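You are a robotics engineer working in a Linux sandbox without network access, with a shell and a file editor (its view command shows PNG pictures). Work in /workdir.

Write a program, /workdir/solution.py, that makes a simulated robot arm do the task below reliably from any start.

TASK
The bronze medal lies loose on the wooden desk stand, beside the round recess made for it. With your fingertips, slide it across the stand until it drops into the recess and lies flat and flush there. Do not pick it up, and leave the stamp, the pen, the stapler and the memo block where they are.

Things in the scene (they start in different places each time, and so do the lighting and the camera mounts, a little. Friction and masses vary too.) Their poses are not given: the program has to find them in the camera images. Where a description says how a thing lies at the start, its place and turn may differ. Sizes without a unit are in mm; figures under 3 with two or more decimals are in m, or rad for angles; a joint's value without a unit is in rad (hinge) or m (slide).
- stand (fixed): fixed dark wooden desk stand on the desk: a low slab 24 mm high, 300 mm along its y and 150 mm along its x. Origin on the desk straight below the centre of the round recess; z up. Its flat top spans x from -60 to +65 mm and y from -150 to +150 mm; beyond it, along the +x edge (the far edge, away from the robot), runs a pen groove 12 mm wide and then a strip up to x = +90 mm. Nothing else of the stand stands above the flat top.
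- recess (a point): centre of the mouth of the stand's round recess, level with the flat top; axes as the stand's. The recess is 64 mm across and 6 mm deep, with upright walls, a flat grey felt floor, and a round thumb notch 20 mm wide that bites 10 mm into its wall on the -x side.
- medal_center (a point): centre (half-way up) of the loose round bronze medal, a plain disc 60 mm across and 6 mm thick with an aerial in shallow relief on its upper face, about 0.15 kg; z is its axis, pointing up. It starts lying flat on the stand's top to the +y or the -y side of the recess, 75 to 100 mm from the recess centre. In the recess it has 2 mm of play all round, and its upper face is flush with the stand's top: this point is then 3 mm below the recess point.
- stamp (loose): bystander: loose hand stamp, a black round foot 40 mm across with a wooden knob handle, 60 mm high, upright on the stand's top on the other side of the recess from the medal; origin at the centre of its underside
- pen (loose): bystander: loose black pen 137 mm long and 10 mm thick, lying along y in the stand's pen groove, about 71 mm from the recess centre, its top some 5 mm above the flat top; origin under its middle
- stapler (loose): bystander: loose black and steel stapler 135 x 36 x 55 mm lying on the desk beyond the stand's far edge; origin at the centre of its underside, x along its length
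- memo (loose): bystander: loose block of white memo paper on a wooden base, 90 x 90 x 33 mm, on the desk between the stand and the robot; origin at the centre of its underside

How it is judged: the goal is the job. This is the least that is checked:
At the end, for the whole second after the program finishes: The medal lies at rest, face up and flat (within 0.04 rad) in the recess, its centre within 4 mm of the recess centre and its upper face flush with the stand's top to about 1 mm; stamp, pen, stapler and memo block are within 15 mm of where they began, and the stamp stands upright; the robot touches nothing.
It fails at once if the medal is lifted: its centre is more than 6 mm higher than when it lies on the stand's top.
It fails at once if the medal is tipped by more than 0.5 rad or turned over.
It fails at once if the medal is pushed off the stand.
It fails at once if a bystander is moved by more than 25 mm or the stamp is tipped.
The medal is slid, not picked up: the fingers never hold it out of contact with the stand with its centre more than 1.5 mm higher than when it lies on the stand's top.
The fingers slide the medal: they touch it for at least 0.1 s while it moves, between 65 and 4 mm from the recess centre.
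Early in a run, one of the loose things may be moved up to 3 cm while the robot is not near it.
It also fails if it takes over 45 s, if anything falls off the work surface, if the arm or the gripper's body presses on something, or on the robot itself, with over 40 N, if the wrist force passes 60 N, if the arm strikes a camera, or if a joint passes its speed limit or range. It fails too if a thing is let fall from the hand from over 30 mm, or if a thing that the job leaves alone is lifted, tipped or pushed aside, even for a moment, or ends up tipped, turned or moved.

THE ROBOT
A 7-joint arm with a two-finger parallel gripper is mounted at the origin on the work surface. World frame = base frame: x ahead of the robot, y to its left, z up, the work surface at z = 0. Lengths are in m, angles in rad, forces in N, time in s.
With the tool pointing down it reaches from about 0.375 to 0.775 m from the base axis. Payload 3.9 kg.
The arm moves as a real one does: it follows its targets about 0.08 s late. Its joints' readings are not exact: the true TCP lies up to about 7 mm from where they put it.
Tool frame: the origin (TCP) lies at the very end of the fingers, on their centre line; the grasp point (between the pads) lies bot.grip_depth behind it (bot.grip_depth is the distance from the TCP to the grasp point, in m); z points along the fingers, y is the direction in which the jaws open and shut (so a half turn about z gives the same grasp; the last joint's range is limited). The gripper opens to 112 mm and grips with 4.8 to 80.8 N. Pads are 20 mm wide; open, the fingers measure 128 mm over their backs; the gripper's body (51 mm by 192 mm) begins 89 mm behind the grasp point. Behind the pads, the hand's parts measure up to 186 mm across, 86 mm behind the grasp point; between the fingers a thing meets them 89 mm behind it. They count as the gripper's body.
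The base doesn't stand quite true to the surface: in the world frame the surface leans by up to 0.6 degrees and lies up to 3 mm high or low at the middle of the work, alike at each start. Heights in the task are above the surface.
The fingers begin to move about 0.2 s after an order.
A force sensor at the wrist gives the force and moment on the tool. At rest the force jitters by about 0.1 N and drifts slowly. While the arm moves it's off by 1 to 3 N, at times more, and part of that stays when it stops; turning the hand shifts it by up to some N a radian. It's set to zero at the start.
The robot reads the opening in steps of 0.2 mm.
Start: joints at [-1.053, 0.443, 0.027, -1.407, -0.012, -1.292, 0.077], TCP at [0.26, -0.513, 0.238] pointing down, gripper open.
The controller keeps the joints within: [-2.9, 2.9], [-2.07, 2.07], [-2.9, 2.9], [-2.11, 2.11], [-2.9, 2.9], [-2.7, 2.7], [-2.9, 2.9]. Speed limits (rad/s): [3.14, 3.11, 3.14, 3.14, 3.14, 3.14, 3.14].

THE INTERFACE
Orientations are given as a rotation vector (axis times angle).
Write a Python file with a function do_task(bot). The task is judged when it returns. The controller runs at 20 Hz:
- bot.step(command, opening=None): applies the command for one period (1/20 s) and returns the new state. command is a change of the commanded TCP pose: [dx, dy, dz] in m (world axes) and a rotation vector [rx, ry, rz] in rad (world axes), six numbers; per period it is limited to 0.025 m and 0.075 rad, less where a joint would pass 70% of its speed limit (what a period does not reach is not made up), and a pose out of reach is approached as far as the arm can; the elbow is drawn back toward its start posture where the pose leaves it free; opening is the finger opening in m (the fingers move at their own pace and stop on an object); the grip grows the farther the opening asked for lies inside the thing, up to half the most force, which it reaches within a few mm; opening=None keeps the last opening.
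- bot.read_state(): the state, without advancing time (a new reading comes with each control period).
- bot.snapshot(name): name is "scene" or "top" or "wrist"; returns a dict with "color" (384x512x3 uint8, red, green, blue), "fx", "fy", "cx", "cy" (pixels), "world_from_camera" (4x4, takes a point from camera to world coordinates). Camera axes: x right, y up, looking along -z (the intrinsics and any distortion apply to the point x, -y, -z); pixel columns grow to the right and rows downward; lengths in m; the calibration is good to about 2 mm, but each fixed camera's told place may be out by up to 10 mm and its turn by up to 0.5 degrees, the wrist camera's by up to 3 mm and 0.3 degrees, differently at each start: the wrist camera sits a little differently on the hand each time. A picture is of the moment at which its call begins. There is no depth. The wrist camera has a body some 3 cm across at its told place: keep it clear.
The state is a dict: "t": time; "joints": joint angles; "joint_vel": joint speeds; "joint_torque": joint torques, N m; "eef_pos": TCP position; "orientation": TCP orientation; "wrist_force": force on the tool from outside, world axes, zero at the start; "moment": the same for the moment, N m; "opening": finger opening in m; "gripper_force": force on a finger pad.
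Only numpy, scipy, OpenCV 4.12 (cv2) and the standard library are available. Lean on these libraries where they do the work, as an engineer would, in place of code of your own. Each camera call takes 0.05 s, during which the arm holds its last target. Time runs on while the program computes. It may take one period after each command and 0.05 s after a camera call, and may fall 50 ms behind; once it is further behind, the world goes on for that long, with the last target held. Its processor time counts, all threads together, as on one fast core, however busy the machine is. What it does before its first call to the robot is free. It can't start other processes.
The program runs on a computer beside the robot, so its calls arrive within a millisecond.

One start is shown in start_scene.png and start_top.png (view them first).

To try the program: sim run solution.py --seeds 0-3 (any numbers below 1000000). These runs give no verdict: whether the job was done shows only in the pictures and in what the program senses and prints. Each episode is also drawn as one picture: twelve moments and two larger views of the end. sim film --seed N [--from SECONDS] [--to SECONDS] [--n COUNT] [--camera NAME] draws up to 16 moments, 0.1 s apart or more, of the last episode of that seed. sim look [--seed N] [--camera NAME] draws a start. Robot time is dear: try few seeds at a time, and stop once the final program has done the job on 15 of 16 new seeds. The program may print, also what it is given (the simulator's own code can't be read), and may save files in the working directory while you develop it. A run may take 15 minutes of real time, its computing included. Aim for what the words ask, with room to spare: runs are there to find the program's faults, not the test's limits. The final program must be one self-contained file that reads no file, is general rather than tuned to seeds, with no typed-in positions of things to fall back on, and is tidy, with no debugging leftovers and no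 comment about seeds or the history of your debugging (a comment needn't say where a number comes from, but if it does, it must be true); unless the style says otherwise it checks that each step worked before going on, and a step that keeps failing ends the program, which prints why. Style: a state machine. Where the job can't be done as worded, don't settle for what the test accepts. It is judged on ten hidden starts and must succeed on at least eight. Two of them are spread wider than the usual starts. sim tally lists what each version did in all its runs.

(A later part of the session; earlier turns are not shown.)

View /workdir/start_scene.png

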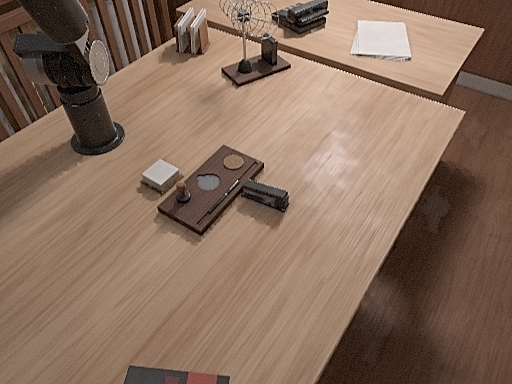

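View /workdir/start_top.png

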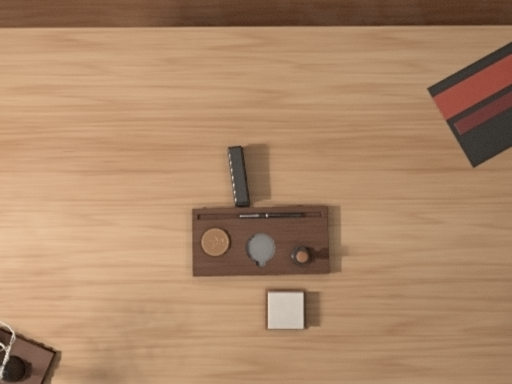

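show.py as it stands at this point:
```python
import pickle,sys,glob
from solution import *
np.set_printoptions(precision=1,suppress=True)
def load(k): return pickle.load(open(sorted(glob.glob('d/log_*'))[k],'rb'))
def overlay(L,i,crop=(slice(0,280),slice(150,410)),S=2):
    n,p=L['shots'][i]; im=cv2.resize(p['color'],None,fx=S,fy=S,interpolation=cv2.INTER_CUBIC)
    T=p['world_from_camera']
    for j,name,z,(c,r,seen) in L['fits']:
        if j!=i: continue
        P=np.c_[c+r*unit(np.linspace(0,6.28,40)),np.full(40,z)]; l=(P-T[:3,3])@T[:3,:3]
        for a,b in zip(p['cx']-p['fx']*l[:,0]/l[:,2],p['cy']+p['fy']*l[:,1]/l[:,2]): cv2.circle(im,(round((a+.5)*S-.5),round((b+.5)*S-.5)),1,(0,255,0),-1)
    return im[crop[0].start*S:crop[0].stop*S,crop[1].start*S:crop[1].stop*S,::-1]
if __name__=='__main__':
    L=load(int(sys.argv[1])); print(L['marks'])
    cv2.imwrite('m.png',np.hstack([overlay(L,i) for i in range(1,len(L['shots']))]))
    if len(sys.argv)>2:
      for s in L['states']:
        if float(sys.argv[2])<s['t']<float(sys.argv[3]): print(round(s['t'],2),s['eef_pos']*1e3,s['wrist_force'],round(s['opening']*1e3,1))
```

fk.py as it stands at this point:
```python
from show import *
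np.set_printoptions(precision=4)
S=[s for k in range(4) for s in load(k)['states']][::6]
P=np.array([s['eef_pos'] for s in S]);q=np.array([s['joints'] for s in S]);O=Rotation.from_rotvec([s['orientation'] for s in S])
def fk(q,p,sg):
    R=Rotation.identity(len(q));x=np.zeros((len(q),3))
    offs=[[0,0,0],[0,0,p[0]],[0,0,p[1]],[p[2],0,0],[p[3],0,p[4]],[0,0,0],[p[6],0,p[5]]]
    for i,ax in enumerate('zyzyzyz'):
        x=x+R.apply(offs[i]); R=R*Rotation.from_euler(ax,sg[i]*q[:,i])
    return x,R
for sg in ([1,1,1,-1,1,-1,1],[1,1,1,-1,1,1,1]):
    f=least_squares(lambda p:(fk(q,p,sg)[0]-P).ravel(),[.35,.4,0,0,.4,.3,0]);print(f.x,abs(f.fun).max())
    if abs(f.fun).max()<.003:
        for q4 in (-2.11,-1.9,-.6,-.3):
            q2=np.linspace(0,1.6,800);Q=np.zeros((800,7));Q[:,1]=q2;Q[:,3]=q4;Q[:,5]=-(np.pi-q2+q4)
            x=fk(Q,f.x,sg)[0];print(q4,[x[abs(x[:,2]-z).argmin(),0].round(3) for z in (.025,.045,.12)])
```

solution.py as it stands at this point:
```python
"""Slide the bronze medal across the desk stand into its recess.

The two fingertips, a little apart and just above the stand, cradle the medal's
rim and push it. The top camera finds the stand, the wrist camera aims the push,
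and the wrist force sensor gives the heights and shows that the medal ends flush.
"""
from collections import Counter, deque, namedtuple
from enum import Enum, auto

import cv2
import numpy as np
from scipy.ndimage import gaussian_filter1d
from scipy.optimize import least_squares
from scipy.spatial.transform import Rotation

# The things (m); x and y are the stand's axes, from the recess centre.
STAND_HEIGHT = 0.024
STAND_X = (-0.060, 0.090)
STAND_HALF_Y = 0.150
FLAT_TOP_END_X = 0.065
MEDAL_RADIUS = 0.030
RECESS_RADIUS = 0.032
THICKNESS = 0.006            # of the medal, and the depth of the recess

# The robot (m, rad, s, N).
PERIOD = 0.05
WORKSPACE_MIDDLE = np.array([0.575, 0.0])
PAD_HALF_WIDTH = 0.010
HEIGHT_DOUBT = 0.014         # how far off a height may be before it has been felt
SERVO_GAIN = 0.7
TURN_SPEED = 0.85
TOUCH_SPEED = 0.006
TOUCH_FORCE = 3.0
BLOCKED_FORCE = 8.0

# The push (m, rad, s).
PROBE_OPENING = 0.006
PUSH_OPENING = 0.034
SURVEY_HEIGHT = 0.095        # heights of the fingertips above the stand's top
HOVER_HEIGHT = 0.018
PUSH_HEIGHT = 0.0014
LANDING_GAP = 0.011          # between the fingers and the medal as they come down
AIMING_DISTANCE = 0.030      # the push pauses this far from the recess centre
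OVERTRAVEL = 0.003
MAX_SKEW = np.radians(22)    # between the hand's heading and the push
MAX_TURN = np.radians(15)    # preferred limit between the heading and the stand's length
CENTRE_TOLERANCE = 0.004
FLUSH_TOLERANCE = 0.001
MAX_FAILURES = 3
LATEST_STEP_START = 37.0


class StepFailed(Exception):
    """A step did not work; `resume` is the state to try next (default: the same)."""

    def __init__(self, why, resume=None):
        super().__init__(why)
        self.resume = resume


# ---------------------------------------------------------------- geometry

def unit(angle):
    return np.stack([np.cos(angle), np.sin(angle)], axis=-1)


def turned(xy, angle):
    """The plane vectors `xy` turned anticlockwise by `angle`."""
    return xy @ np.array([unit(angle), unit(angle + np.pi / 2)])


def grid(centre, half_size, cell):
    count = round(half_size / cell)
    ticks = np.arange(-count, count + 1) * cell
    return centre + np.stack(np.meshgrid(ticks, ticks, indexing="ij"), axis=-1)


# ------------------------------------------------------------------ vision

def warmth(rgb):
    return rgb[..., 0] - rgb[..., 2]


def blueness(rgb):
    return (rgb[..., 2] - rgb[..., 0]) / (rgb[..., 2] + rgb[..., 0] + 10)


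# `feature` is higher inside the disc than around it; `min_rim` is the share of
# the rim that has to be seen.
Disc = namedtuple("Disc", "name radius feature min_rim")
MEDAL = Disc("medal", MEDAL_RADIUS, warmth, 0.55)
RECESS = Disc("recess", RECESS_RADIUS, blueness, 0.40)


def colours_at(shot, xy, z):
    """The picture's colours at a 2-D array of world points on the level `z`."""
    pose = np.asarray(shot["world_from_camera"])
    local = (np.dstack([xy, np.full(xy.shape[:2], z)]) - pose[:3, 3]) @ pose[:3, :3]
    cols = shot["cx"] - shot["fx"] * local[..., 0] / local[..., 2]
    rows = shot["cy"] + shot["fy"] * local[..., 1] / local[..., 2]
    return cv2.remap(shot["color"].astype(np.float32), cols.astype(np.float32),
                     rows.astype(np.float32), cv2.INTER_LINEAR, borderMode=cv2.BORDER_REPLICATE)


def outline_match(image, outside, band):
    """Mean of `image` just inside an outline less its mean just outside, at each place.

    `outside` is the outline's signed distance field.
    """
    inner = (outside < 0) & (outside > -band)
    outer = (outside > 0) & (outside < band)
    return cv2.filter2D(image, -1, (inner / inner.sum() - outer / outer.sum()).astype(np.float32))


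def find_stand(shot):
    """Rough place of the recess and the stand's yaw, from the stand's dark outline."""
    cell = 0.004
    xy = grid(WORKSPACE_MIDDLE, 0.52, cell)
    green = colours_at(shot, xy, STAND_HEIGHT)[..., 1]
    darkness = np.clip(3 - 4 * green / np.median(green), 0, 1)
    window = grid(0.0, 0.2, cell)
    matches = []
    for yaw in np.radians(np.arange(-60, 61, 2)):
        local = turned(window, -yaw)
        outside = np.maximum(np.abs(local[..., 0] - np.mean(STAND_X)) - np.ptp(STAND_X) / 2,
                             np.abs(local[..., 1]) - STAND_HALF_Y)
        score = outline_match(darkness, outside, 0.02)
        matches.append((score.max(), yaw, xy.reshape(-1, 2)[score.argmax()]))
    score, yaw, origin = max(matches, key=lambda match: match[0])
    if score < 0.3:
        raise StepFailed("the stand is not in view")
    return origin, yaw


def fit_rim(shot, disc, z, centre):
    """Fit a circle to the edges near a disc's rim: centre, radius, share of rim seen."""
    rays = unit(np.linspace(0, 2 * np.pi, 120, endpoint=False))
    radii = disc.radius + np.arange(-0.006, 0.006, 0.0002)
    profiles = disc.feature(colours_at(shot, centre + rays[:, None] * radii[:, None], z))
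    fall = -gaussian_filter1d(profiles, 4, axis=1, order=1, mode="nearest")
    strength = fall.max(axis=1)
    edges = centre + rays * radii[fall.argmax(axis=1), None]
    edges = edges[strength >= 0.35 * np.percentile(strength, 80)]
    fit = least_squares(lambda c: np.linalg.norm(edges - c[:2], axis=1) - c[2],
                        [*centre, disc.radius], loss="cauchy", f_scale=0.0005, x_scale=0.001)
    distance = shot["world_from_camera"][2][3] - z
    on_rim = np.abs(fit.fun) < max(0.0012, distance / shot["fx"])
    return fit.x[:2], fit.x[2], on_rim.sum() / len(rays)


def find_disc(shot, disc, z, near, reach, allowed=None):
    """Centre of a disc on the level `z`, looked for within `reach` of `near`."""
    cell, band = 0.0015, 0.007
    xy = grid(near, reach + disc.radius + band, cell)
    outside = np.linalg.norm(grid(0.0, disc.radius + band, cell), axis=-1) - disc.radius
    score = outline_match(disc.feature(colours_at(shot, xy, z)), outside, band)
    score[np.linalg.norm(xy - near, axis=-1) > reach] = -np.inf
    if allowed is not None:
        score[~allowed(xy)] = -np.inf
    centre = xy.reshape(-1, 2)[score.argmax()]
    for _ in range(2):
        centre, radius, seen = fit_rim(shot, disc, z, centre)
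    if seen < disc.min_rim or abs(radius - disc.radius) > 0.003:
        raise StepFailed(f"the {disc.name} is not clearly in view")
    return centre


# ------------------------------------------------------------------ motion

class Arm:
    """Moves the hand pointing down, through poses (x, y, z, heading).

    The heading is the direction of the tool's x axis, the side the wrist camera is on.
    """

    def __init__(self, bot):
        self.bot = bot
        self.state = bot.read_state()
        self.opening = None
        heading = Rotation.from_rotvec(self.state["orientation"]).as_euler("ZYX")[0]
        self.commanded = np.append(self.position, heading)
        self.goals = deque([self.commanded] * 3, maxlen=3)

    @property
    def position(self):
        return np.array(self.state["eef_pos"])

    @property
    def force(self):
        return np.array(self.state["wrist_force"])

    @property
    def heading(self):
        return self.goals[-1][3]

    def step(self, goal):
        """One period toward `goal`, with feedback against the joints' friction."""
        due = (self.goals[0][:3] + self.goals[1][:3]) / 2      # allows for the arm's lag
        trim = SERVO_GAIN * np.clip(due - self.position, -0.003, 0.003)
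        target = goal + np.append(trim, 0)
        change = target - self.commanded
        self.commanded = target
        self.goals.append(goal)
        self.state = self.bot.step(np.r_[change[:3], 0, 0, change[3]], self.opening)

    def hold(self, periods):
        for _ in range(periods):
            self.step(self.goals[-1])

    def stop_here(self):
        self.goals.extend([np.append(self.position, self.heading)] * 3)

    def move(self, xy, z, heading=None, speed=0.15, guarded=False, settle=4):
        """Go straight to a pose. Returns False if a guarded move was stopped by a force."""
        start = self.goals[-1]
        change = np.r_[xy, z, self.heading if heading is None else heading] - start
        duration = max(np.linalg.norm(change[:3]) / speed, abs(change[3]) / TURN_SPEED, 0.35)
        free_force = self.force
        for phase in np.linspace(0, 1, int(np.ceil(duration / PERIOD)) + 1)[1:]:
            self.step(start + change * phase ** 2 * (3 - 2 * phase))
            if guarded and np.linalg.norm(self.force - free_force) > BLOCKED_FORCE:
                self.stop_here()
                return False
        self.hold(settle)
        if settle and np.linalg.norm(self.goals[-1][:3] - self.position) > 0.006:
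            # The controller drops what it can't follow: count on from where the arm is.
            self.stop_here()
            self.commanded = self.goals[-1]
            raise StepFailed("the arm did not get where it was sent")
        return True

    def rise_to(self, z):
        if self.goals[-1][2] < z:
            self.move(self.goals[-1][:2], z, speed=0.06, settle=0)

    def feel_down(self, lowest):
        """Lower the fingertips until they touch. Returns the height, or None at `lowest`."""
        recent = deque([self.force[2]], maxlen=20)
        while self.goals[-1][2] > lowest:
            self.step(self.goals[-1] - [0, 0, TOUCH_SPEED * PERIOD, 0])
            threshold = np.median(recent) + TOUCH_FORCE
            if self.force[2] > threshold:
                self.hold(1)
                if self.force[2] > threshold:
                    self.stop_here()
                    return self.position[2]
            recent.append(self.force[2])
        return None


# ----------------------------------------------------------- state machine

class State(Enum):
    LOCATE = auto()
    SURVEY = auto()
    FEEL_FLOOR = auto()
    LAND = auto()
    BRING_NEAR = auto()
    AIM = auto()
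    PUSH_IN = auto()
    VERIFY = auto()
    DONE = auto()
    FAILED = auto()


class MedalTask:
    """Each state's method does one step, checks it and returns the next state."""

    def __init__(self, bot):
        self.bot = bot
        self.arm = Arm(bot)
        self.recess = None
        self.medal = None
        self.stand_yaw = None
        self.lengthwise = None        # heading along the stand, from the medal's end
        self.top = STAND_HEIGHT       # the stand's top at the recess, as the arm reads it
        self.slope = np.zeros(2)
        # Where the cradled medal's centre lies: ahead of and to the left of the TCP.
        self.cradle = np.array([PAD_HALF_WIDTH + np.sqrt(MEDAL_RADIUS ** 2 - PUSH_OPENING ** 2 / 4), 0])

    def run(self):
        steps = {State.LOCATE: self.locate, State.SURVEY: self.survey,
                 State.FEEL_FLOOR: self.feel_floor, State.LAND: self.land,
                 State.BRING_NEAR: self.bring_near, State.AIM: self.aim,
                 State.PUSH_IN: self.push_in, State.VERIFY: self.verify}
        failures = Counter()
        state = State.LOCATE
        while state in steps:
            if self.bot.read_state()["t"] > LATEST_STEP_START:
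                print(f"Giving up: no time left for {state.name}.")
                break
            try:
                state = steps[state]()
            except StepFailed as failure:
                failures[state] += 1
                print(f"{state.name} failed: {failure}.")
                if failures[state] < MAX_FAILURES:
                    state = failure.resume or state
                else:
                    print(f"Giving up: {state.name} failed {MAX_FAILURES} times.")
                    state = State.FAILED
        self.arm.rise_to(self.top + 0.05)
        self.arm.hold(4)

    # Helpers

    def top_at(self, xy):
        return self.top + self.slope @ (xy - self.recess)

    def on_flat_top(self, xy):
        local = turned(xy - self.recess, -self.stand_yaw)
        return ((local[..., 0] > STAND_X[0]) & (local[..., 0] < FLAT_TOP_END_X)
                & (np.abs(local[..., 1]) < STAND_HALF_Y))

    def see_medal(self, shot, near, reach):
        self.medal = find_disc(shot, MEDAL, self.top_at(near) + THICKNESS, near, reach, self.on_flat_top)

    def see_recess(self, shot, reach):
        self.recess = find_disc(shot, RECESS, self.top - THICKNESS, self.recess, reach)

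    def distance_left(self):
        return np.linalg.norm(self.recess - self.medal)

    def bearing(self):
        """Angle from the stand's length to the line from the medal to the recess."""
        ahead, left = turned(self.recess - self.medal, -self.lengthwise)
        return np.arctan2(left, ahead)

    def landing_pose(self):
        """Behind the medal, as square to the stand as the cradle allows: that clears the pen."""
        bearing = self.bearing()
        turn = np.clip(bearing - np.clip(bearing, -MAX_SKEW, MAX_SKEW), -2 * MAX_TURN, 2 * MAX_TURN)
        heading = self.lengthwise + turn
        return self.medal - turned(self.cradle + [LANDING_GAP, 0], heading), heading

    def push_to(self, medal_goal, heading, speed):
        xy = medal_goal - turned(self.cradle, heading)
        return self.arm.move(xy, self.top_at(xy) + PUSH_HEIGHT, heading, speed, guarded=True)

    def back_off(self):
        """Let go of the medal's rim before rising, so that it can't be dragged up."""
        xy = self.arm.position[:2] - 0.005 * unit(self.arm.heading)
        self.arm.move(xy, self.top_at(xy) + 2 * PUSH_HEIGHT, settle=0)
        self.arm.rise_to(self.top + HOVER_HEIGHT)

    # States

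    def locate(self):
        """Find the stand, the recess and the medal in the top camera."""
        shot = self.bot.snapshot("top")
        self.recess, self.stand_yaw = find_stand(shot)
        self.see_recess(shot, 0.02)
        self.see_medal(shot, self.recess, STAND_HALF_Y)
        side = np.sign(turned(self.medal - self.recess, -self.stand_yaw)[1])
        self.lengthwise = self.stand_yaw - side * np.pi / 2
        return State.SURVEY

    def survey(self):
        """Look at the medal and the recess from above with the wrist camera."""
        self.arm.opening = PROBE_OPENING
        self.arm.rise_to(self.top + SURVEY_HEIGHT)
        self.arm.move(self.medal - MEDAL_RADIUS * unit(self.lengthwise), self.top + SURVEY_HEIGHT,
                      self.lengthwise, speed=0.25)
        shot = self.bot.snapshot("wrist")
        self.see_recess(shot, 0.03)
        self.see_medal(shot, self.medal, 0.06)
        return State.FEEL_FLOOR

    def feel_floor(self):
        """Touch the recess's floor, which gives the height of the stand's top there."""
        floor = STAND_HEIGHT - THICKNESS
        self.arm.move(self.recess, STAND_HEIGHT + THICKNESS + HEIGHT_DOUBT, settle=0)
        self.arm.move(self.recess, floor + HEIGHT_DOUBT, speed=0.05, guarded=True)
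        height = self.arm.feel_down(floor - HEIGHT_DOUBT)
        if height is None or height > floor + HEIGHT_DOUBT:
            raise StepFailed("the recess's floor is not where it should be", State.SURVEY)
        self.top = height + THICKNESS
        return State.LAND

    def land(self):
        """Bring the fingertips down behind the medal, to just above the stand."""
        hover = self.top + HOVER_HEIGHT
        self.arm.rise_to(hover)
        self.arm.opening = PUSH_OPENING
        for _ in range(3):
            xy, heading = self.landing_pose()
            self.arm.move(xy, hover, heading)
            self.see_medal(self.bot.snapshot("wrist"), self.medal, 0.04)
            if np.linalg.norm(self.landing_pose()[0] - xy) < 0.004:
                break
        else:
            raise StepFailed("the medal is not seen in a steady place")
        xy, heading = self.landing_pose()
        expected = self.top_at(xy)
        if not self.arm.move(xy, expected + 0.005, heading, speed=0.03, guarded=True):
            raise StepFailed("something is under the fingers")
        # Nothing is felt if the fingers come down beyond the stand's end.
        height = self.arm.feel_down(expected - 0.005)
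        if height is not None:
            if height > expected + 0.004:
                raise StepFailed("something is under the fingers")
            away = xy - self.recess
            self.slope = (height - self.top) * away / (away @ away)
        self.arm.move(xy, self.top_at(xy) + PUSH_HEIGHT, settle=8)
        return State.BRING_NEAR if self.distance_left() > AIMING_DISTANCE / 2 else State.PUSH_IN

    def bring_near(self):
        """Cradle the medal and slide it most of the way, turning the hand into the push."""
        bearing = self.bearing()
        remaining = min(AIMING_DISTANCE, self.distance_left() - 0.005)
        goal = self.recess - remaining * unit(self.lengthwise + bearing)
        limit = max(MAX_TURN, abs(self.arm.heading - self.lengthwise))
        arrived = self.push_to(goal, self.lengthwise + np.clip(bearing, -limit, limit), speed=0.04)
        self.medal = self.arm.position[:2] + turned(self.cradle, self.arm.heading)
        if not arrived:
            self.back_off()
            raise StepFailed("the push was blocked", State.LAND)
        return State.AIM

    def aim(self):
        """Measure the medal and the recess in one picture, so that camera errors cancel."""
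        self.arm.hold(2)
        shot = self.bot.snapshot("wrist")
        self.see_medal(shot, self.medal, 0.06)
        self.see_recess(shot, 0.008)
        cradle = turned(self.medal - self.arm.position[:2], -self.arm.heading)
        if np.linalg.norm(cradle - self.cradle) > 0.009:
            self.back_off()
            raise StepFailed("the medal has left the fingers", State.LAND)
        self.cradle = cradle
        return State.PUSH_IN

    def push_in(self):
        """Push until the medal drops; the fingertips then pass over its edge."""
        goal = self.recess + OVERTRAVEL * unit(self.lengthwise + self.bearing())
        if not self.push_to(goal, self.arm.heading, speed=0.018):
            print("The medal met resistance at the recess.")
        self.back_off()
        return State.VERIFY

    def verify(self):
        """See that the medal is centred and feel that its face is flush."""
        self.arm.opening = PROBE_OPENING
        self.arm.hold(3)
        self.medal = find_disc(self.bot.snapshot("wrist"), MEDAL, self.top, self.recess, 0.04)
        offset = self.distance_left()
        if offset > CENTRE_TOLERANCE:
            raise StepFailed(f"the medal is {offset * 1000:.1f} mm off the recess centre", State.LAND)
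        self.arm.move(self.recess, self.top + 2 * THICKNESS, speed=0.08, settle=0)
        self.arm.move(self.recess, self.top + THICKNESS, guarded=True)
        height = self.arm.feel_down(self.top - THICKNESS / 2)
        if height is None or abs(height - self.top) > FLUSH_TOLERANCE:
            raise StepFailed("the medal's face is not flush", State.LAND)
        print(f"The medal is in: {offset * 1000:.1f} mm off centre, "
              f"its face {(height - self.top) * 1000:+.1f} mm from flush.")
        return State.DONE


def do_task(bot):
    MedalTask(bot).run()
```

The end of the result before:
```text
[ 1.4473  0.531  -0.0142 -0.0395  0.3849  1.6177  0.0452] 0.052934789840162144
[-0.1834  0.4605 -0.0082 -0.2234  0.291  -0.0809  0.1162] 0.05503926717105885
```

```bash
cd /workdir; cat > fk.py <<'E'
from show import *
import itertools
np.set_printoptions(precision=4)
S=[s for k in range(4) for s in load(k)['states']][::6]
P=np.array([s['eef_pos'] for s in S]);q=np.array([s['joints'] for s in S]);O=Rotation.from_rotvec([s['orientation'] for s in S])
def fk(q,p,sg):
    R=Rotation.identity(len(q));x=np.zeros((len(q),3))
    offs=[[0,0,0],[0,0,p[0]],[0,0,p[1]],[p[2],0,0],[p[3],0,p[4]],[0,0,0],[p[6],0,p[5]]]
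    for i,ax in enumerate('zyzyzyz'):
        x=x+R.apply(offs[i]); R=R*Rotation.from_euler(ax,sg[i]*q[:,i])
    return x,R
for a,b in itertools.product((1,-1),(1,-1)):
    sg=[1,1,a,-1,b,-1,1]
    print(sg,abs(fk(q,np.zeros(7),sg)[1].as_matrix()[:,:,2]-O.as_matrix()[:,:,2]).max())
print(q[::25],P[::25])
E
python3 fk.py
```

```text
[1, 1, 1, -1, 1, -1, 1] 1.0832534955845796e-15
[1, 1, 1, -1, -1, -1, 1] 0.602314673987503
[1, 1, -1, -1, 1, -1, 1] 0.5293135536935695
[1, 1, -1, -1, -1, -1, 1] 0.00477738896067899
[[-1.0531  0.4435  0.0275 -1.408  -0.0121 -1.2916  0.077 ]
 [ 0.4442  0.568  -0.0051 -1.8343  0.0042 -0.7408  1.6226]
 [ 0.1978  0.5552 -0.0753 -1.8515  0.0558 -0.7346  1.5477]
 [ 0.1826  0.843   0.2058 -1.2824 -0.1786 -1.0344 -0.9486]
 [ 0.1437  0.8386  0.1168 -1.2824 -0.1018 -1.0263 -1.35  ]
 [-0.2422  0.4839  0.0253 -1.5816 -0.0118 -1.077   1.4896]
 [ 0.0099  0.7702  0.0413 -1.4267 -0.0356 -0.9424  1.98  ]
 [-0.1927  0.6828  0.0057 -1.5897 -0.0048 -0.8643  1.9338]
 [-0.3734  0.8332  0.2468 -1.287  -0.2102 -1.0449 -1.7398]
 [-0.3737  0.896   0.0941 -1.1614 -0.083  -1.0877 -1.8267]] [[ 0.2597 -0.5126  0.2378]
 [ 0.4779  0.1826  0.032 ]
 [ 0.4989  0.0317  0.0372]
 [ 0.6724  0.1646  0.0266]
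 [ 0.678   0.1035  0.0301]
 [ 0.5365 -0.1617  0.1529]
 [ 0.6431 -0.0163  0.031 ]
 [ 0.5737 -0.149   0.0365]
 [ 0.6642 -0.1999  0.0322]
 [ 0.6622 -0.2648  0.0313]]
```

```bash
cd /workdir; cat > fk.py <<'E'
from show import *
np.set_printoptions(precision=3)
S=[s for k in range(4) for s in load(k)['states']][::3]
P=np.array([s['eef_pos'] for s in S]);q=np.array([s['joints'] for s in S])
sg=[1,1,1,-1,1,-1,1]
def A(q):
    R=Rotation.identity(len(q));M=[R.as_matrix()]
    for i,ax in enumerate('zyzyzyz'):
        R=R*Rotation.from_euler(ax,sg[i]*q[:,i]);M.append(R.as_matrix())
    return np.concatenate(M,axis=2)
p=np.linalg.lstsq(A(q).reshape(-1,24),P.ravel(),rcond=1e-6)[0];print(p.reshape(-1,3),abs(A(q)@p-P).max())
for q4 in (-2.11,-1.9,-.6,-.3):
    q2=np.linspace(0,1.6,800);Q=np.zeros((800,7));Q[:,1]=q2;Q[:,3]=q4;Q[:,5]=-(np.pi-q2+q4)
    x=A(Q)@p;print(q4,[x[abs(x[:,2]-z).argmin(),0].round(3) for z in (.025,.045,.12)])
E
python3 fk.py
```

```text
[[ 0.     0.     0.138]
 [-0.     0.038  0.138]
 [ 0.     0.038  0.233]
 [-0.    -0.034  0.233]
 [ 0.    -0.034  0.193]
 [-0.    -0.023  0.193]
 [ 0.    -0.023  0.176]
 [ 0.    -0.     0.176]] 6.38378239159465e-15
-2.11 [np.float64(0.414), np.float64(0.409), np.float64(0.379)]
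-1.9 [np.float64(0.49), np.float64(0.485), np.float64(0.46)]
-0.6 [np.float64(0.809), np.float64(0.806), np.float64(0.791)]
-0.3 [np.float64(0.837), np.float64(0.834), np.float64(0.82)]
```

```bash
cd /workdir; cat solution.py > probe.py; cat >> probe.py <<'E'
def do_task(bot):
    np.set_printoptions(precision=3,suppress=True,linewidth=250)
    a=Arm(bot); u=unit(-1.1)
    a.move(.45*u,.04,-1.1+1.57,speed=.25)
    for r in np.arange(.43,.345,-.01):
        a.move(r*u,.04,speed=.03,settle=0);a.hold(4)
        print(round(r,2),(a.position-np.r_[r*u,.04])*1e3,np.degrees(Rotation.from_rotvec(a.state['orientation']).as_euler('ZYX')),a.state['joints'])
E
sim run probe.py --seeds 5
cat >> fk.py <<'E'
for q3 in (-1.2,-.8,-.4,0,.4,.8,1.2):
    def res(v):
        Q=np.array([[v[0],v[1],q3,-2.09,v[2],v[3],0]]);M=A(Q)[0];x=M@p
        return [x[0]-v[4],x[1],x[2]-.028,M[0,-1],M[1,-1]]
    f=least_squares(res,[-q3*.5,.5,0,-.5,.4]);print(q3,f.x,f.cost)
E
python3 fk.py | tail -7
```

```text
seed 5: ran (8.65 s)
  peaks (forces smoothed over 0.04 s; joint_speed as a share of its limit): {'wrist_N': 1.2, 'joint_speed': 0.37}
  printed:
    0.43 [-0.44   1.197  0.236] [  26.962    0.014 -179.89 ] [-1.048  0.42   0.048 -2.075 -0.033 -0.649 -1.448]
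    0.42 [0.313 0.712 0.102] [  26.987    0.003 -179.997] [-0.99   0.419 -0.02  -2.085  0.013 -0.637 -1.49 ]
    0.41 [ 0.122 -0.009  1.109] [ 26.939   0.011 179.89 ] [-0.928  0.419 -0.096 -2.093  0.066 -0.63  -1.539]
    0.4 [ 0.025 -0.186  0.401] [ 26.932   0.046 179.93 ] [-0.858  0.427 -0.179 -2.099  0.125 -0.624 -1.593]
    0.39 [0.266 0.21  0.241] [  26.983    0.021 -179.946] [-0.783  0.439 -0.269 -2.102  0.194 -0.624 -1.657]
    0.38 [ 0.256 -0.296  0.234] [ 26.951   0.049 179.927] [-0.698  0.458 -0.374 -2.104  0.279 -0.624 -1.735]
    0.37 [-0.225  0.657  0.057] [ 26.941   0.063 179.992] [-0.607  0.487 -0.489 -2.105  0.378 -0.633 -1.826]
    0.36 [0.081 0.221 0.09 ] [  26.932    0.046 -179.959] [-0.527  0.521 -0.594 -2.105  0.477 -0.649 -1.917]
    0.35 [ 0.349 -0.145  0.287] [ 26.957   0.046 179.983] [-0.443  0.568 -0.712 -2.105  0.595 -0.676 -2.027]
seed 5 drawn, picture: /workdir/pics/film_8_5.png
1 run
-1.2 [ 0.856  0.987  1.171 -1.005  0.329] 8.170360605132259e-27
-0.8 [ 0.696  0.66   0.749 -0.703  0.351] 2.4398791304342268e-19
-0.4 [ 0.414  0.505  0.336 -0.607  0.385] 2.8945151067219538e-31
0 [ 0.091  0.444  0.    -0.607  0.423] 6.989899510009747e-21
0.4 [-0.232  0.444 -0.277 -0.658  0.459] 1.4158808518504552e-27
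0.8 [-0.535  0.504 -0.529 -0.757  0.491] 2.8218391515470156e-19
1.2 [-0.795  0.658 -0.78  -0.946  0.515] 5.424928688827712e-27
```

```bash
cd /workdir; python3 - <<'E'
s=open('solution.py').read()
s=s.replace("""        trim = SERVO_GAIN * np.clip(due - self.position, -0.003, 0.003)
        target = goal + np.append(trim, 0)
""","""        error = np.clip(due - self.position, -0.003, 0.003)
        if np.linalg.norm(goal[:3] - due) < 0.002:             # the drift shows only when slow
            self.drift += DRIFT_GAIN * error
        target = goal + np.append(SERVO_GAIN * error + self.drift, 0)
""")
s=s.replace("SERVO_GAIN = 0.7\n","SERVO_GAIN = 0.7\nDRIFT_GAIN = 0.025\n")
s=s.replace("        self.goals = deque([self.commanded]","        self.drift = np.zeros(3)\n        self.goals = deque([self.commanded]")
s=s.replace("            self.commanded = self.goals[-1]\n","            self.commanded = self.goals[-1]\n            self.drift = np.zeros(3)\n")
s=s.replace("abs(radius - disc.radius) > 0.003","abs(radius - disc.radius) > 0.004").replace("PUSH_HEIGHT = 0.0014","PUSH_HEIGHT = 0.0016")
open('solution.py','w').write(s)
E
cat solution.py devtail.py > dev.py; sim run dev.py --seeds 130,114,112
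```

```text
seed 130: ran (20.5 s, 0.15 s of it while the program computed)
  peaks (forces smoothed over 0.04 s; joint_speed as a share of its limit): {'wrist_N': 17.74, 'joint_speed': 0.27}
  printed:
    0.0 locate rec [ 0.4334 -0.0856] medal(stand) [ 33.3827 -85.1392] top 24.0 slope 0.000 crad [34.7184  0.    ] q7 0.08 ['r r30.9 0.79', 'm r29.5 0.98']
    3.5 survey rec [ 0.4376 -0.095 ] medal(stand) [ 33.6061 -89.0991] top 24.0 slope 0.000 crad [34.7184  0.    ] q7 -1.70 ['r r32.0 0.90', 'm r30.3 1.00']
    10.7 land rec [ 0.4376 -0.095 ] medal(stand) [ 32.6483 -88.1691] top 28.6 slope 0.003 crad [34.7184  0.    ] q7 -1.91 ['m r29.6 1.00']
    12.8 aim rec [ 0.4393 -0.0943] medal(stand) [ 12.5363 -30.0467] top 28.6 slope 0.003 crad [32.7433 -3.4585] q7 -2.03 ['m r29.6 0.96', 'r r31.9 0.59']
    The medal is in: 0.6 mm off centre, its face +0.0 mm from flush.
    18.1 verify rec [ 0.4393 -0.0943] medal(stand) [-0.3627 -0.4557] top 28.6 slope 0.003 crad [32.7433 -3.4585] q7 -1.95 ['m r29.3 1.00']
    feel_floor Fz -2.1..18.1 Fxy 7.4  | land Fz -1.9..13.0 Fxy 10.1  | bring_near Fz -1.6..1.3 Fxy 2.3 h 0.9..2.0 | push_in Fz -0.7..1.3 Fxy 1.0 h 0.7..2.5 | verify Fz -0.6..14.7 Fxy 2.3  | 
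seed 114: ran (20.0 s, 0.2 s of it while the program computed)
  peaks (forces smoothed over 0.04 s; joint_speed as a share of its limit): {'wrist_N': 16.02, 'joint_speed': 0.31}
  printed:
    0.0 locate rec [ 0.424  -0.2316] medal(stand) [  2.021  -60.6052] top 24.0 slope 0.000 crad [34.7184  0.    ] q7 0.08 ['r r31.7 0.88', 'm r30.2 0.99']
    4.2 survey rec [ 0.4368 -0.224 ] medal(stand) [ -0.9431 -62.596 ] top 24.0 slope 0.000 crad [34.7184  0.    ] q7 -2.38 ['r r32.3 0.88', 'm r30.2 1.00']
    10.9 land rec [ 0.4368 -0.224 ] medal(stand) [ -1.5159 -61.618 ] top 29.2 slope 0.004 crad [34.7184  0.    ] q7 -2.53 ['m r29.4 1.00']
    12.3 aim rec [ 0.4368 -0.2243] medal(stand) [ -0.3451 -32.009 ] top 29.2 slope 0.004 crad [32.4602 -0.2871] q7 -2.48 ['m r29.4 0.94', 'r r32.1 0.60']
    The medal is in: 0.2 mm off centre, its face -0.0 mm from flush.
    17.6 verify rec [ 0.4368 -0.2243] medal(stand) [ 0.076  -0.1527] top 29.2 slope 0.004 crad [32.4602 -0.2871] q7 -2.43 ['m r29.3 1.00']
    feel_floor Fz -1.3..15.0 Fxy 7.2  | land Fz -2.2..9.3 Fxy 6.5  | bring_near Fz -0.7..0.7 Fxy 1.7 h 1.3..2.4 | push_in Fz -0.9..0.8 Fxy 1.3 h 1.3..2.0 | verify Fz -1.3..14.6 Fxy 1.9  | 
seed 112: ran (20.8 s, 0.2 s of it while the program computed)
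  peaks (forces smoothed over 0.04 s; joint_speed as a share of its limit): {'wrist_N': 17.56, 'joint_speed': 0.19}
  printed:
    0.0 locate rec [0.5109 0.0917] medal(stand) [  38.6416 -100.9178] top 24.0 slope 0.000 crad [34.7184  0.    ] q7 0.08 ['r r31.6 0.89', 'm r29.9 0.99']
    3.1 survey rec [0.5143 0.0786] medal(stand) [  39.6211 -103.7548] top 24.0 slope 0.000 crad [34.7184  0.    ] q7 -1.02 ['r r32.4 0.90', 'm r30.3 1.00']
    10.7 land rec [0.5143 0.0786] medal(stand) [  38.8804 -103.2601] top 28.1 slope 0.003 crad [34.7184  0.    ] q7 -1.25 ['m r29.8 1.00']
    13.2 aim rec [0.5147 0.0776] medal(stand) [ 11.6478 -27.18  ] top 28.1 slope 0.003 crad [33.9029 -1.6211] q7 -1.31 ['m r29.7 0.93', 'r r32.2 0.57']
    The medal is in: 0.3 mm off centre, its face -0.0 mm from flush.
    18.4 verify rec [0.5147 0.0776] medal(stand) [0.1271 0.2394] top 28.1 slope 0.003 crad [33.9029 -1.6211] q7 -1.21 ['m r29.5 1.00']
    feel_floor Fz -1.7..9.9 Fxy 3.4  | land Fz -2.0..9.3 Fxy 4.1  | bring_near Fz -1.4..1.0 Fxy 1.6 h 1.4..3.4 | push_in Fz -0.6..0.7 Fxy 1.6 h 1.7..1.9 | verify Fz -0.7..17.6 Fxy 2.1  | 
seed 112 drawn, picture: /workdir/pics/film_11_112.png
seed 114 drawn, picture: /workdir/pics/film_11_114.png
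seed 130 drawn, picture: /workdir/pics/film_11_130.png
3 run
```

```bash
cd /workdir; sed -i 's/PUSH_HEIGHT = 0.0016/PUSH_HEIGHT = 0.0014/' solution.py
for k in 1 2; do cat solution.py devtail.py > f$k.py; done
cat >> f1.py <<'E'
_p=MedalTask.push_in; _d=[]
def _q(self):
    if _d: return _p(self)
    _d.append(1); c=self.cradle; self.cradle=c+[0,.005]
    r=_p(self); self.cradle=c; return r
MedalTask.push_in=_q
E
cat >> f2.py <<'E'
_p=MedalTask.push_in; _d=[]
def _q(self):
    if _d: return _p(self)
    _d.append(1); c=self.cradle; self.cradle=c+[.007,0]
    r=_p(self); self.cradle=c; return r
MedalTask.push_in=_q
E
sim run f1.py --seeds 103; sim run f2.py --seeds 117
```

```text
seed 103: ran (20.19 s, 0.14 s of it while the program computed)
  peaks (forces smoothed over 0.04 s; joint_speed as a share of its limit): {'wrist_N': 9.75, 'joint_speed': 0.21}
  printed:
    0.0 locate rec [ 0.6438 -0.0499] medal(stand) [  8.6734 -87.6905] top 24.0 slope 0.000 crad [34.7184  0.    ] q7 0.08 ['r r30.8 0.72', 'm r29.7 1.00']
    3.2 survey rec [ 0.647  -0.0742] medal(stand) [  8.8269 -90.542 ] top 24.0 slope 0.000 crad [34.7184  0.    ] q7 -1.27 ['r r32.4 0.82', 'm r30.4 1.00']
    10.4 land rec [ 0.647  -0.0742] medal(stand) [  7.9347 -89.4577] top 28.7 slope 0.002 crad [34.7184  0.    ] q7 -1.48 ['m r29.6 1.00']
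    12.5 aim rec [ 0.647  -0.0733] medal(stand) [  4.973  -33.0094] top 28.7 slope 0.002 crad [31.6035 -1.4436] q7 -1.45 ['m r29.7 0.94', 'r r31.9 0.61']
    The medal is in: 3.7 mm off centre, its face +0.0 mm from flush.
    17.8 verify rec [ 0.647  -0.0733] medal(stand) [ 3.4752 -1.3416] top 28.7 slope 0.002 crad [31.6035 -1.4436] q7 -1.36 ['m r30.3 1.00']
    feel_floor Fz -2.2..5.7 Fxy 1.8  | land Fz -2.0..10.2 Fxy 5.2  | bring_near Fz -1.4..1.6 Fxy 3.9 h 0.2..2.4 | push_in Fz -0.6..1.1 Fxy 5.6 h 1.3..2.5 | verify Fz -0.9..5.9 Fxy 2.8  | 
seed 103 drawn, picture: /workdir/pics/film_12_103.png
1 run
seed 117: ran (32.18 s, 0.13 s of it while the program computed)
  peaks (forces smoothed over 0.04 s; joint_speed as a share of its limit): {'wrist_N': 17.1, 'joint_speed': 0.35}
  printed:
    0.0 locate rec [ 0.6274 -0.1885] medal(stand) [-6.6597 79.0974] top 24.0 slope 0.000 crad [34.7184  0.    ] q7 0.08 ['r r29.9 0.83', 'm r29.7 0.99']
    2.7 survey rec [ 0.6342 -0.1997] medal(stand) [-6.456  78.8534] top 24.0 slope 0.000 crad [34.7184  0.    ] q7 1.67 ['r r31.8 0.90', 'm r29.9 1.00']
    9.8 land rec [ 0.6342 -0.1997] medal(stand) [-6.0054 78.0925] top 29.1 slope 0.005 crad [34.7184  0.    ] q7 1.68 ['m r29.1 1.00']
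    BRING_NEAR failed: the push was blocked.
    14.3 land rec [ 0.6342 -0.1997] medal(stand) [-6.0056 78.1667] top 29.1 slope 0.004 crad [34.7184  0.    ] q7 1.68 ['m r29.2 1.00', 'm r29.2 1.00']
    16.1 aim rec [ 0.6342 -0.199 ] medal(stand) [-2.3175 29.0843] top 29.1 slope 0.004 crad [34.6471 -0.4455] q7 1.52 ['m r29.2 0.93', 'r r31.8 0.57']
    18.6 verify rec [ 0.6342 -0.199 ] medal(stand) [-0.5543  4.2817] top 29.1 slope 0.004 crad [34.6471 -0.4455] q7 1.49 ['m r29.9 1.00']
    VERIFY failed: the medal is 4.3 mm off the recess centre.
    21.6 land rec [ 0.6342 -0.199 ] medal(stand) [0.1108 3.4313] top 29.1 slope 0.006 crad [34.6471 -0.4455] q7 1.57 ['m r29.0 0.97']
    The medal met resistance at the recess.
    22.7 verify rec [ 0.6342 -0.199 ] medal(stand) [-0.4093  4.3892] top 29.1 slope 0.006 crad [34.6471 -0.4455] q7 1.58 ['m r29.8 0.97']
    VERIFY failed: the medal is 4.4 mm off the recess centre.
    25.8 land rec [ 0.6342 -0.199 ] medal(stand) [0.1168 3.4352] top 29.1 slope 0.007 crad [34.6471 -0.4455] q7 1.57 ['m r29.0 0.98']
    The medal met resistance at the recess.
    The medal is in: 1.0 mm off centre, its face -0.0 mm from flush.
    29.8 verify rec [ 0.6342 -0.199 ] medal(stand) [-0.7736  0.6786] top 29.1 slope 0.007 crad [34.6471 -0.4455] q7 1.50 ['m r29.0 1.00']
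    feel_floor Fz -1.2..6.7 Fxy 3.4  | land Fz -2.6..8.3 Fxy 3.7  | bring_near Fz -2.2..12.7 Fxy 10.2 h 0.1..15.6 | land Fz -0.8..5.6 Fxy 5.2  | bring_near Fz -0.9..1.5 Fxy 2.1 h 1.0..3.2 | push_in Fz -0.5..0.7 Fxy 1.0 h 1.5..1.9 | verify Fz 0.4..1.3 Fxy 1.2  | land Fz -0.7..10.2 Fxy 3.1  | push_in Fz 9.7..15.1 Fxy 8.7 h -0.1..-0.0 | verify Fz 0.5..1.2 Fxy 1.4  | land Fz -0.4..8.8 Fxy 2.0  | push_in Fz -0.7..9.7 Fxy 7.7 h -0.0..0.7 | verify Fz -0.7..8.0 Fxy 2.8  | 
seed 117 drawn, picture: /workdir/pics/film_13_117.png
1 run
```

```bash
cd /workdir; python3 -c "
from show import *
np.set_printoptions(precision=1,suppress=True,linewidth=200)
L=load(-1)
for a,b in((8.7,11),(13.3,16.1),(20.5,22.2)):
  S=[s for s in L['states'] if a<s['t']<b]
  q0=S[0]['joints']
  for s in S: print(round(s['t'],2),s['eef_pos']*1e3,s['wrist_force'],((s['joints']-q0)*1e3)[[1,3,5]],s['joint_torque'][[1,3,5]])
  print()
"
```

```text
8.73 [646.4 -75.9  31. ] [-1.  -0.5 -0.2] [0. 0. 0.] [-27.2   5.6   1.4]
8.78 [646.8 -76.   30.9] [-0.6 -0.2  0.5] [ 0.1 -0.2  1.4] [-27.1   4.2   1.3]
8.83 [646.5 -76.2  30.4] [-0.6 -0.4  0.2] [ 0.2 -1.4  2.8] [-27.    4.7   1.3]
8.88 [645.9 -76.4  29.8] [-1.2 -0.3  0.4] [ 0.4 -3.1  4. ] [-26.7   5.7   1.3]
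8.93 [645.5 -76.4  29.3] [-1.  -0.1  0. ] [ 0.7 -4.   4.5] [-26.4   6.2   1.3]
8.98 [645.3 -76.4  29. ] [-1.2 -0.2 -0.1] [ 1.2 -4.   4.5] [-26.3   7.5   1.3]
9.03 [645.3 -76.4  28.6] [-0.9 -0.1  6.1] [ 1.8 -3.9  4.6] [-25.6   8.5   1.2]
9.08 [645.3 -76.4  28.5] [-0.4 -0.2  8.2] [ 1.9 -3.9  4.6] [-23.    8.9   1.3]
9.13 [645.3 -76.4  28.5] [-0.3 -0.2  8.2] [ 1.9 -3.9  4.6] [-25.8   8.5   1.2]
9.18 [645.3 -76.4  28.5] [-0.6 -0.1  8.2] [ 1.9 -3.9  4.6] [-28.7   8.    1.1]
9.23 [645.3 -76.4  28.5] [-0.5 -0.2  8.2] [ 1.9 -3.9  4.6] [-29.4   8.4   0.9]
9.28 [645.3 -76.4  28.5] [-0.6 -0.3  8.2] [ 1.9 -3.9  4.6] [-30.5   9.    0.6]
9.33 [645.3 -76.4  28.5] [-0.5 -0.3  8.2] [ 1.9 -3.9  4.6] [-32.1   9.8   0.3]
9.38 [645.3 -76.4  28.5] [-0.4 -0.1  8.2] [ 1.9 -3.9  4.6] [-33.6  10.6  -0.1]
9.43 [645.3 -76.4  28.5] [-0.4 -0.1  8.2] [ 1.9 -3.9  4.6] [-34.7  11.2  -0.4]
9.48 [645.3 -76.4  28.6] [-0.4 -0.1  8.1] [ 1.9 -3.9  4.6] [-35.4  11.7  -0.7]
9.53 [645.3 -76.4  28.5] [-0.4 -0.2  8.2] [ 1.9 -3.9  4.6] [-35.8  12.   -0.8]
9.58 [645.3 -76.4  28.5] [-0.3 -0.3  8.2] [ 1.9 -3.9  4.6] [-36.   12.2  -0.9]
9.63 [645.3 -76.4  28.5] [-0.4 -0.1  8.3] [ 2.  -3.9  4.6] [-36.   12.3  -1. ]
9.68 [645.3 -76.4  28.5] [-0.4 -0.3  8.1] [ 1.9 -3.9  4.6] [-36.   12.4  -1.1]
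9.73 [645.3 -76.4  28.5] [-0.4 -0.2  8.3] [ 1.9 -3.9  4.6] [-36.1  12.5  -1.1]
9.78 [645.3 -76.4  28.5] [-0.5 -0.1  8.2] [ 1.9 -3.9  4.6] [-36.2  12.5  -1.1]
9.83 [645.3 -76.4  28.5] [-0.6 -0.3  8.2] [ 1.9 -3.9  4.6] [-36.3  12.6  -1.1]
9.88 [645.3 -76.4  28.5] [-0.4 -0.1  8.3] [ 1.9 -3.9  4.6] [-36.5  12.6  -1.2]
9.93 [645.3 -76.4  28.5] [-0.4 -0.2  8.3] [ 1.9 -3.9  4.6] [-36.7  12.6  -1.2]
9.98 [645.3 -76.5  28.5] [-0.2  2.7  8.3] [ 1.9 -3.9  4.6] [-37.   12.6  -1.2]
10.03 [645.3 -76.6  28.5] [0.  5.5 9.8] [ 1.9 -3.8  4.6] [-37.3  12.5  -1.3]
10.08 [645.2 -76.8  28.5] [ 0.9 10.  12.1] [ 1.9 -3.8  4.7] [-37.6  12.3  -1.3]
10.13 [645.1 -77.4  28.5] [ 1.6  9.6 12.3] [ 1.9 -3.7  4.7] [-32.8  10.4  -0.7]
10.18 [645.  -77.5  28.5] [ 0.6  5.2 12.3] [ 1.9 -3.8  4.7] [-28.9   8.4   0.3]
10.23 [645.  -77.5  28.5] [ 0.6  5.  12.7] [ 1.9 -3.8  4.7] [-32.2   9.1   0.2]
10.28 [645.1 -77.5  28.5] [ 0.5  2.1 11.6] [ 1.9 -3.8  4.7] [-36.   10.   -0.2]
10.33 [645.1 -77.3  28.5] [ 0.2 -3.7 10.4] [ 1.9 -3.8  4.7] [-39.9  11.   -0.8]
10.38 [645.1 -77.1  28.5] [-0.5 -6.4  9.8] [ 1.9 -3.8  4.6] [-43.4  12.1  -1.5]
10.43 [645.1 -76.9  28.5] [ 0.4 -8.1  8.3] [ 1.9 -3.8  4.4] [-45.7  13.3  -1.8]
10.48 [645.  -76.4  28.6] [ 0.3 -6.5  6.7] [ 1.9 -3.7  3.8] [-49.1  13.8  -2.1]
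10.53 [644.7 -75.9  28.7] [ 1.1 -2.4  3.3] [ 2.  -3.2  2. ] [-57.3  14.8  -2.3]
10.58 [643.6 -75.3  29.1] [-1.3 -0.3 -1.8] [ 1.7 -2.4 -3. ] [-68.2  17.9  -1.8]
10.63 [642.2 -74.7  31. ] [-1.8 -0.5 -2.2] [ -0.3  -0.6 -11.6] [-68.4  20.1  -1.3]
10.68 [642.8 -74.   34.8] [-0.5 -1.1 -1.8] [ -4.1   3.8 -19.7] [-64.9  18.6  -1.4]
10.73 [644.5 -73.6  39.6] [ 0.3 -0.5  0.2] [ -8.7   9.2 -26.9] [-61.4  16.4  -1.4]
10.78 [646.  -73.3  43.9] [0.3 0.1 1.5] [-13.4  13.2 -32.3] [-59.3  14.2  -1.3]
10.83 [646.6 -73.1  47. ] [-0.5  0.2  1.1] [-17.8  13.8 -34.5] [-55.2  11.1  -1.1]
10.88 [647.4 -72.6  49. ] [-0.5 -0.6  0.2] [-20.8  13.8 -34.5] [-52.9   4.9  -0.2]
10.93 [647.4 -71.8  49.5] [-0.8 -0.7  0.7] [-22.   13.2 -34.5] [-54.1   3.5   1.1]
10.98 [646.4 -70.5  48.7] [-0.9 -0.1 -0.1] [-22.1  10.7 -33.8] [-53.1   5.9   1.5]

13.33 [644.6 -75.9  29.7] [-0.9 -0.6  0.5] [0. 0. 0.] [-27.2  11.9   1.2]
13.38 [644.5 -75.9  29.4] [-0.5 -0.5  0.2] [0.5 0.  0. ] [-27.1  13.2   1.3]
13.43 [644.4 -75.9  29. ] [-0.7 -0.1  0.3] [1. 0. 0.] [-27.1  14.5   1.5]
13.48 [644.4 -75.9  28.8] [-1.5 -0.1  3.6] [1.5 0.  0.2] [-26.6  15.8   1.4]
13.53 [644.4 -75.9  28.7] [-2.5  0.7  5.6] [1.7 0.1 0.3] [-24.7  16.5   1.6]
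13.58 [644.5 -76.   28.7] [-3.2  1.   4.9] [1.7 0.3 0.2] [-30.2  12.9   2.1]
13.63 [644.5 -76.   28.7] [-5.4  1.1  5.4] [1.7 0.2 0.5] [-36.4   7.2   2.8]
13.68 [644.6 -76.   28.7] [-5.6  1.1  5.3] [1.7 0.3 0.7] [-36.    7.8   3. ]
13.73 [644.6 -76.   28.7] [-5.6  1.   5.5] [1.7 0.2 0.7] [-35.6   9.5   2.6]
13.78 [644.6 -76.   28.7] [-5.5  1.   5.4] [1.7 0.2 0.7] [-35.3  11.9   2.2]
13.83 [644.6 -76.   28.7] [-5.6  1.   5.5] [1.7 0.2 0.7] [-35.   14.4   1.6]
13.88 [644.6 -76.   28.7] [-5.5  1.   5.5] [1.7 0.3 0.7] [-34.9  16.5   1.1]
13.93 [644.6 -76.   28.7] [-5.5  1.   5.4] [1.7 0.3 0.7] [-34.8  17.9   0.7]
13.98 [644.6 -76.   28.7] [-5.5  1.1  5.4] [1.7 0.3 0.7] [-34.9  18.8   0.4]
14.03 [644.7 -76.   28.7] [-4.5  0.4  3.4] [1.7 0.3 0.8] [-34.8  18.6   0.2]
14.08 [645.4 -76.   29. ] [-1.1 -0.4 -0.1] [1.8 1.4 1. ] [-36.5  16.9  -0.1]
14.13 [645.9 -76.1  29.3] [-0.8 -0.8  0.5] [1.8 2.3 1. ] [-39.4  15.9  -0.3]
14.18 [645.9 -76.1  29.3] [-1.2 -0.6  0.2] [1.8 2.4 1. ] [-43.   14.2  -0.2]
14.23 [645.9 -76.1  29.3] [-1.1 -0.2  0.2] [1.8 2.4 1. ] [-45.7  12.8  -0.1]
14.28 [645.9 -76.1  29.3] [-1.2 -0.3  0.3] [1.8 2.4 1. ] [-47.6  12.4  -0.2]
14.33 [645.9 -76.1  29.3] [-1.  -0.5  0.4] [1.8 2.4 1. ] [-49.9  11.9  -0.3]
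14.38 [645.9 -76.1  29.3] [-0.9 -0.5  0.1] [1.8 2.4 1. ] [-52.3  11.4  -0.4]
14.43 [645.9 -76.1  29.3] [-0.8 -0.1  0.2] [1.8 2.4 1. ] [-54.8  10.9  -0.5]
14.48 [645.9 -76.7  29.3] [-0.8 -0.4 -0. ] [1.8 2.4 1. ] [-57.5  10.2  -0.6]
14.53 [645.8 -78.   29.4] [-0.8 -0.5 -0.4] [1.8 2.4 1. ] [-60.2   9.4  -0.8]
14.58 [645.5 -79.8  29.4] [-0.2  0.1 -0.4] [1.8 2.4 1. ] [-63.1   8.4  -0.8]
14.63 [645.4 -81.9  29.5] [-0.3  1.4 -0.9] [1.5 2.4 1. ] [-62.5   7.5  -0.9]
14.68 [645.3 -84.1  30. ] [-1.   0.2 -0.8] [0.8 2.4 1. ] [-61.    6.5  -1. ]
14.73 [645.2 -86.5  30.6] [ 0.2  0.3 -0.9] [-0.   2.4  1. ] [-59.9   4.8  -0.9]
14.78 [644.9 -88.9  30.9] [-0.7  1.1  0. ] [-0.7  2.1  1. ] [-59.3   4.5  -0.7]
14.83 [644.  -91.6  30.9] [-1.   0.8 -0.2] [-1.1  0.9  1. ] [-59.3   5.3  -0.4]
14.88 [643.1 -94.5  30.7] [-1.6  0.1 -0.3] [-1.3  0.   1. ] [-59.1   5.9  -0.4]
14.93 [642.8 -97.2  30.7] [-1.1 -0.3  0.1] [-1.3 -0.   1. ] [-57.5   7.3  -0.7]
14.98 [642.6 -99.5  30.6] [0.  0.1 0.6] [-1.3 -0.   1. ] [-57.1   8.7  -0.9]
15.03 [ 642.3 -101.7   30.5] [-0.8  0.2  0.2] [-1.3 -0.   1. ] [-57.5   9.2  -1.1]
15.08 [ 642.  -104.3   30.4] [-0.6  1.   0.6] [-1.3 -0.   1. ] [-57.7   9.9  -1.4]
15.13 [ 641.6 -107.4   30.4] [-0.   0.6  1.5] [-1.3 -0.   1. ] [-57.6  10.8  -1.6]
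15.18 [ 640.9 -110.6   30.3] [-1.6  0.7  1.3] [-1.3 -0.   0.3] [-57.2  12.   -1.4]
15.23 [ 640.2 -113.6   30.3] [-0.8  0.4  1.2] [-1.3 -0.  -0.6] [-55.9  13.9  -1.4]
15.28 [ 639.5 -116.3   30.3] [-1.6  0.1  0.7] [-1.3 -0.  -1.4] [-53.5  16.8  -1.4]
15.33 [ 639.  -118.8   30.3] [-1.9  0.4  0.7] [-1.3  0.3 -2.4] [-50.9  18.1  -1.3]
15.38 [ 639.1 -121.2   30.8] [-1.7 -0.2  0.3] [-1.3  1.8 -3.3] [-48.2  17.6  -1.3]
15.43 [ 639.6 -123.7   31.3] [-1.  -0.3  0.2] [-1.3  3.6 -3.8] [-46.3  16.4  -1.3]
15.48 [ 639.7 -126.2   31.6] [-0.1 -0.4  0.6] [-1.3  4.5 -3.8] [-45.8  15.8  -1. ]
15.53 [ 639.3 -128.4   31.6] [-1.2  0.1  0. ] [-1.3  4.5 -3.9] [-45.2  14.4  -0.6]
15.58 [ 638.9 -130.3   31.6] [-1.1  0.1  0. ] [-1.3  4.5 -3.8] [-43.3  14.2  -0.3]
15.63 [ 638.6 -131.9   31.6] [-0.7 -0.2 -0.1] [-1.3  4.5 -3.8] [-40.5  15.4  -0.2]
15.68 [ 638.4 -133.1   31.6] [-0.6 -0.2 -0.3] [-1.3  4.5 -3.8] [-37.9  16.5  -0.2]
15.73 [ 638.2 -134.    31.6] [-1.   0.1  0.2] [-1.3  4.5 -3.8] [-35.4  17.6  -0.2]
15.78 [ 638.1 -134.7   31.6] [-1.1 -0.3 -0.1] [-1.3  4.6 -3.9] [-33.   17.7  -0.2]
15.83 [ 638.4 -135.2   31.8] [-0.8 -0.3  0.1] [-1.3  5.3 -3.8] [-30.5  17.   -0.2]
15.88 [ 638.7 -135.3   31.9] [-1.2 -0.4  0.2] [-1.3  5.8 -3.9] [-28.6  16.5   0. ]
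15.93 [ 638.7 -135.3   32. ] [-1.1 -0.6  0.2] [-1.3  5.8 -3.8] [-27.   15.6   0.4]
15.98 [ 638.7 -135.3   32. ] [-1.  -0.1  0.1] [-1.3  5.8 -3.9] [-24.9  14.8   0.7]
16.03 [ 638.7 -135.3   31.9] [-0.8 -0.2  0.5] [-1.1  5.8 -3.9] [-25.2  14.5   0.9]
16.08 [ 638.6 -135.3   31.5] [-0.8 -0.4  0.3] [-0.5  5.8 -3.8] [-26.7  14.3   1.2]

20.53 [ 642.7 -150.7   31.5] [-0.6 -0.4 -0.3] [0. 0. 0.] [-27.2   4.8   1.3]
20.58 [ 642.1 -150.5   30.9] [-1.  -0.5 -0.3] [ 0.  -1.8  1.3] [-26.    5.8   1.3]
20.63 [ 641.6 -150.5   30.5] [-0.8 -0.6  0.2] [ 0.1 -2.9  1.8] [-25.5   6.3   1.3]
20.68 [ 641.5 -150.4   30.1] [-0.3 -0.5  0.7] [ 0.7 -3.   1.9] [-26.5   7.3   1.3]
20.73 [ 641.3 -150.4   29.5] [-0.8 -0.8  0.5] [ 1.6 -3.   1.9] [-27.9   8.3   1.3]
20.78 [ 641.2 -150.2   29. ] [-1.2 -1.4  3.3] [ 2.4 -2.9  1.9] [-28.5   9.    1.3]
20.83 [ 641.2 -150.2   28.8] [-1.4 -0.8  6. ] [ 2.6 -2.9  1.9] [-25.7   9.9   1.2]
20.88 [ 641.2 -150.3   28.8] [-1.3 -0.2  6.6] [ 2.6 -2.9  1.9] [-27.8   8.8   1.3]
20.93 [ 641.2 -150.3   28.8] [-1.5 -0.2  6.9] [ 2.7 -2.9  1.8] [-30.    6.9   1.5]
20.98 [ 641.3 -150.3   28.8] [-1.6 -0.3  6.7] [ 2.6 -2.9  1.9] [-30.7   7.4   1.4]
21.03 [ 641.3 -150.3   28.8] [-1.8 -0.7  6.8] [ 2.6 -2.8  1.9] [-31.7   8.1   1.1]
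21.08 [ 641.3 -150.2   28.8] [-1.9 -1.1  6.9] [ 2.6 -2.9  1.8] [-33.    9.1   0.7]
21.13 [ 641.3 -150.3   28.8] [-1.9 -0.2  7.3] [ 2.6 -2.8  1.8] [-34.2  10.1   0.4]
21.18 [ 641.3 -150.3   28.8] [-2.1 -0.3  8.1] [ 2.6 -2.9  1.8] [-35.2  11.1  -0. ]
21.23 [ 641.3 -150.3   28.8] [-2.4 -0.1  8.7] [ 2.6 -2.8  1.8] [-35.9  11.6  -0.3]
21.28 [ 641.3 -150.3   28.8] [-2.5 -0.2  9.1] [ 2.6 -2.9  1.8] [-36.4  11.9  -0.5]
21.33 [ 641.3 -150.3   28.8] [-3.   0.1  9.5] [ 2.6 -2.9  1.8] [-36.7  12.1  -0.6]
21.38 [ 641.3 -150.3   28.8] [-3.  -0.   9.6] [ 2.6 -2.9  1.7] [-36.8  12.2  -0.7]
21.43 [ 641.3 -150.3   28.8] [-3.2  0.6  9.9] [ 2.6 -2.9  1.7] [-36.9  12.2  -0.7]
21.48 [ 641.3 -150.3   28.8] [-3.7  0.5  9.8] [ 2.6 -2.9  1.7] [-37.1  12.3  -0.8]
21.53 [ 641.3 -150.3   28.8] [-3.8  0.6 10.2] [ 2.6 -2.9  1.7] [-37.3  12.3  -0.8]
21.58 [ 641.3 -150.3   28.8] [-3.2  0.1  9.6] [ 2.6 -2.9  1.6] [-37.5  12.3  -0.8]
21.63 [ 641.3 -150.3   28.8] [-3.4  0.1  9.7] [ 2.6 -2.9  1.6] [-37.6  12.4  -0.8]
21.68 [ 641.3 -150.3   28.8] [-3.5  0.1  9.7] [ 2.6 -2.9  1.5] [-37.6  12.5  -0.8]
21.73 [ 641.3 -150.3   28.8] [-2.8  1.7 10.2] [ 2.6 -2.9  1.4] [-37.5  12.8  -0.7]
21.78 [ 641.3 -150.3   28.7] [-2.4  3.2 11.4] [ 2.6 -2.8  1.3] [-37.3  13.2  -0.8]
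21.83 [ 641.2 -150.4   28.7] [-1.8  5.3 13.2] [ 2.6 -2.8  1.1] [-36.9  13.8  -0.8]
21.88 [ 641.2 -150.5   28.7] [-1.6  8.3 15. ] [ 2.5 -2.8  0.9] [-36.4  14.1  -0.9]
21.93 [ 641.3 -150.6   28.7] [-2.3  8.7 15.1] [ 2.5 -2.5  0.5] [-33.1  11.   -0.1]
21.98 [ 641.2 -150.5   28.7] [-2.4  7.  15. ] [ 2.5 -2.5  0.6] [-31.8   6.3   1.2]
22.03 [ 641.3 -150.5   28.7] [-2.9  5.2 14.4] [ 2.6 -2.5  0.6] [-35.9   6.    1.3]
22.08 [ 641.3 -150.4   28.7] [-3.7  1.8 13.7] [ 2.6 -2.5  0.6] [-40.5   6.1   0.9]
22.13 [ 641.3 -150.3   28.7] [-4.1 -0.8 12.8] [ 2.6 -2.5  0.5] [-45.5   6.2   0.4]
22.18 [ 641.4 -150.1   28.7] [-4.8 -4.2 11.3] [ 2.6 -2.6  0.5] [-50.1   6.3  -0.1]
```

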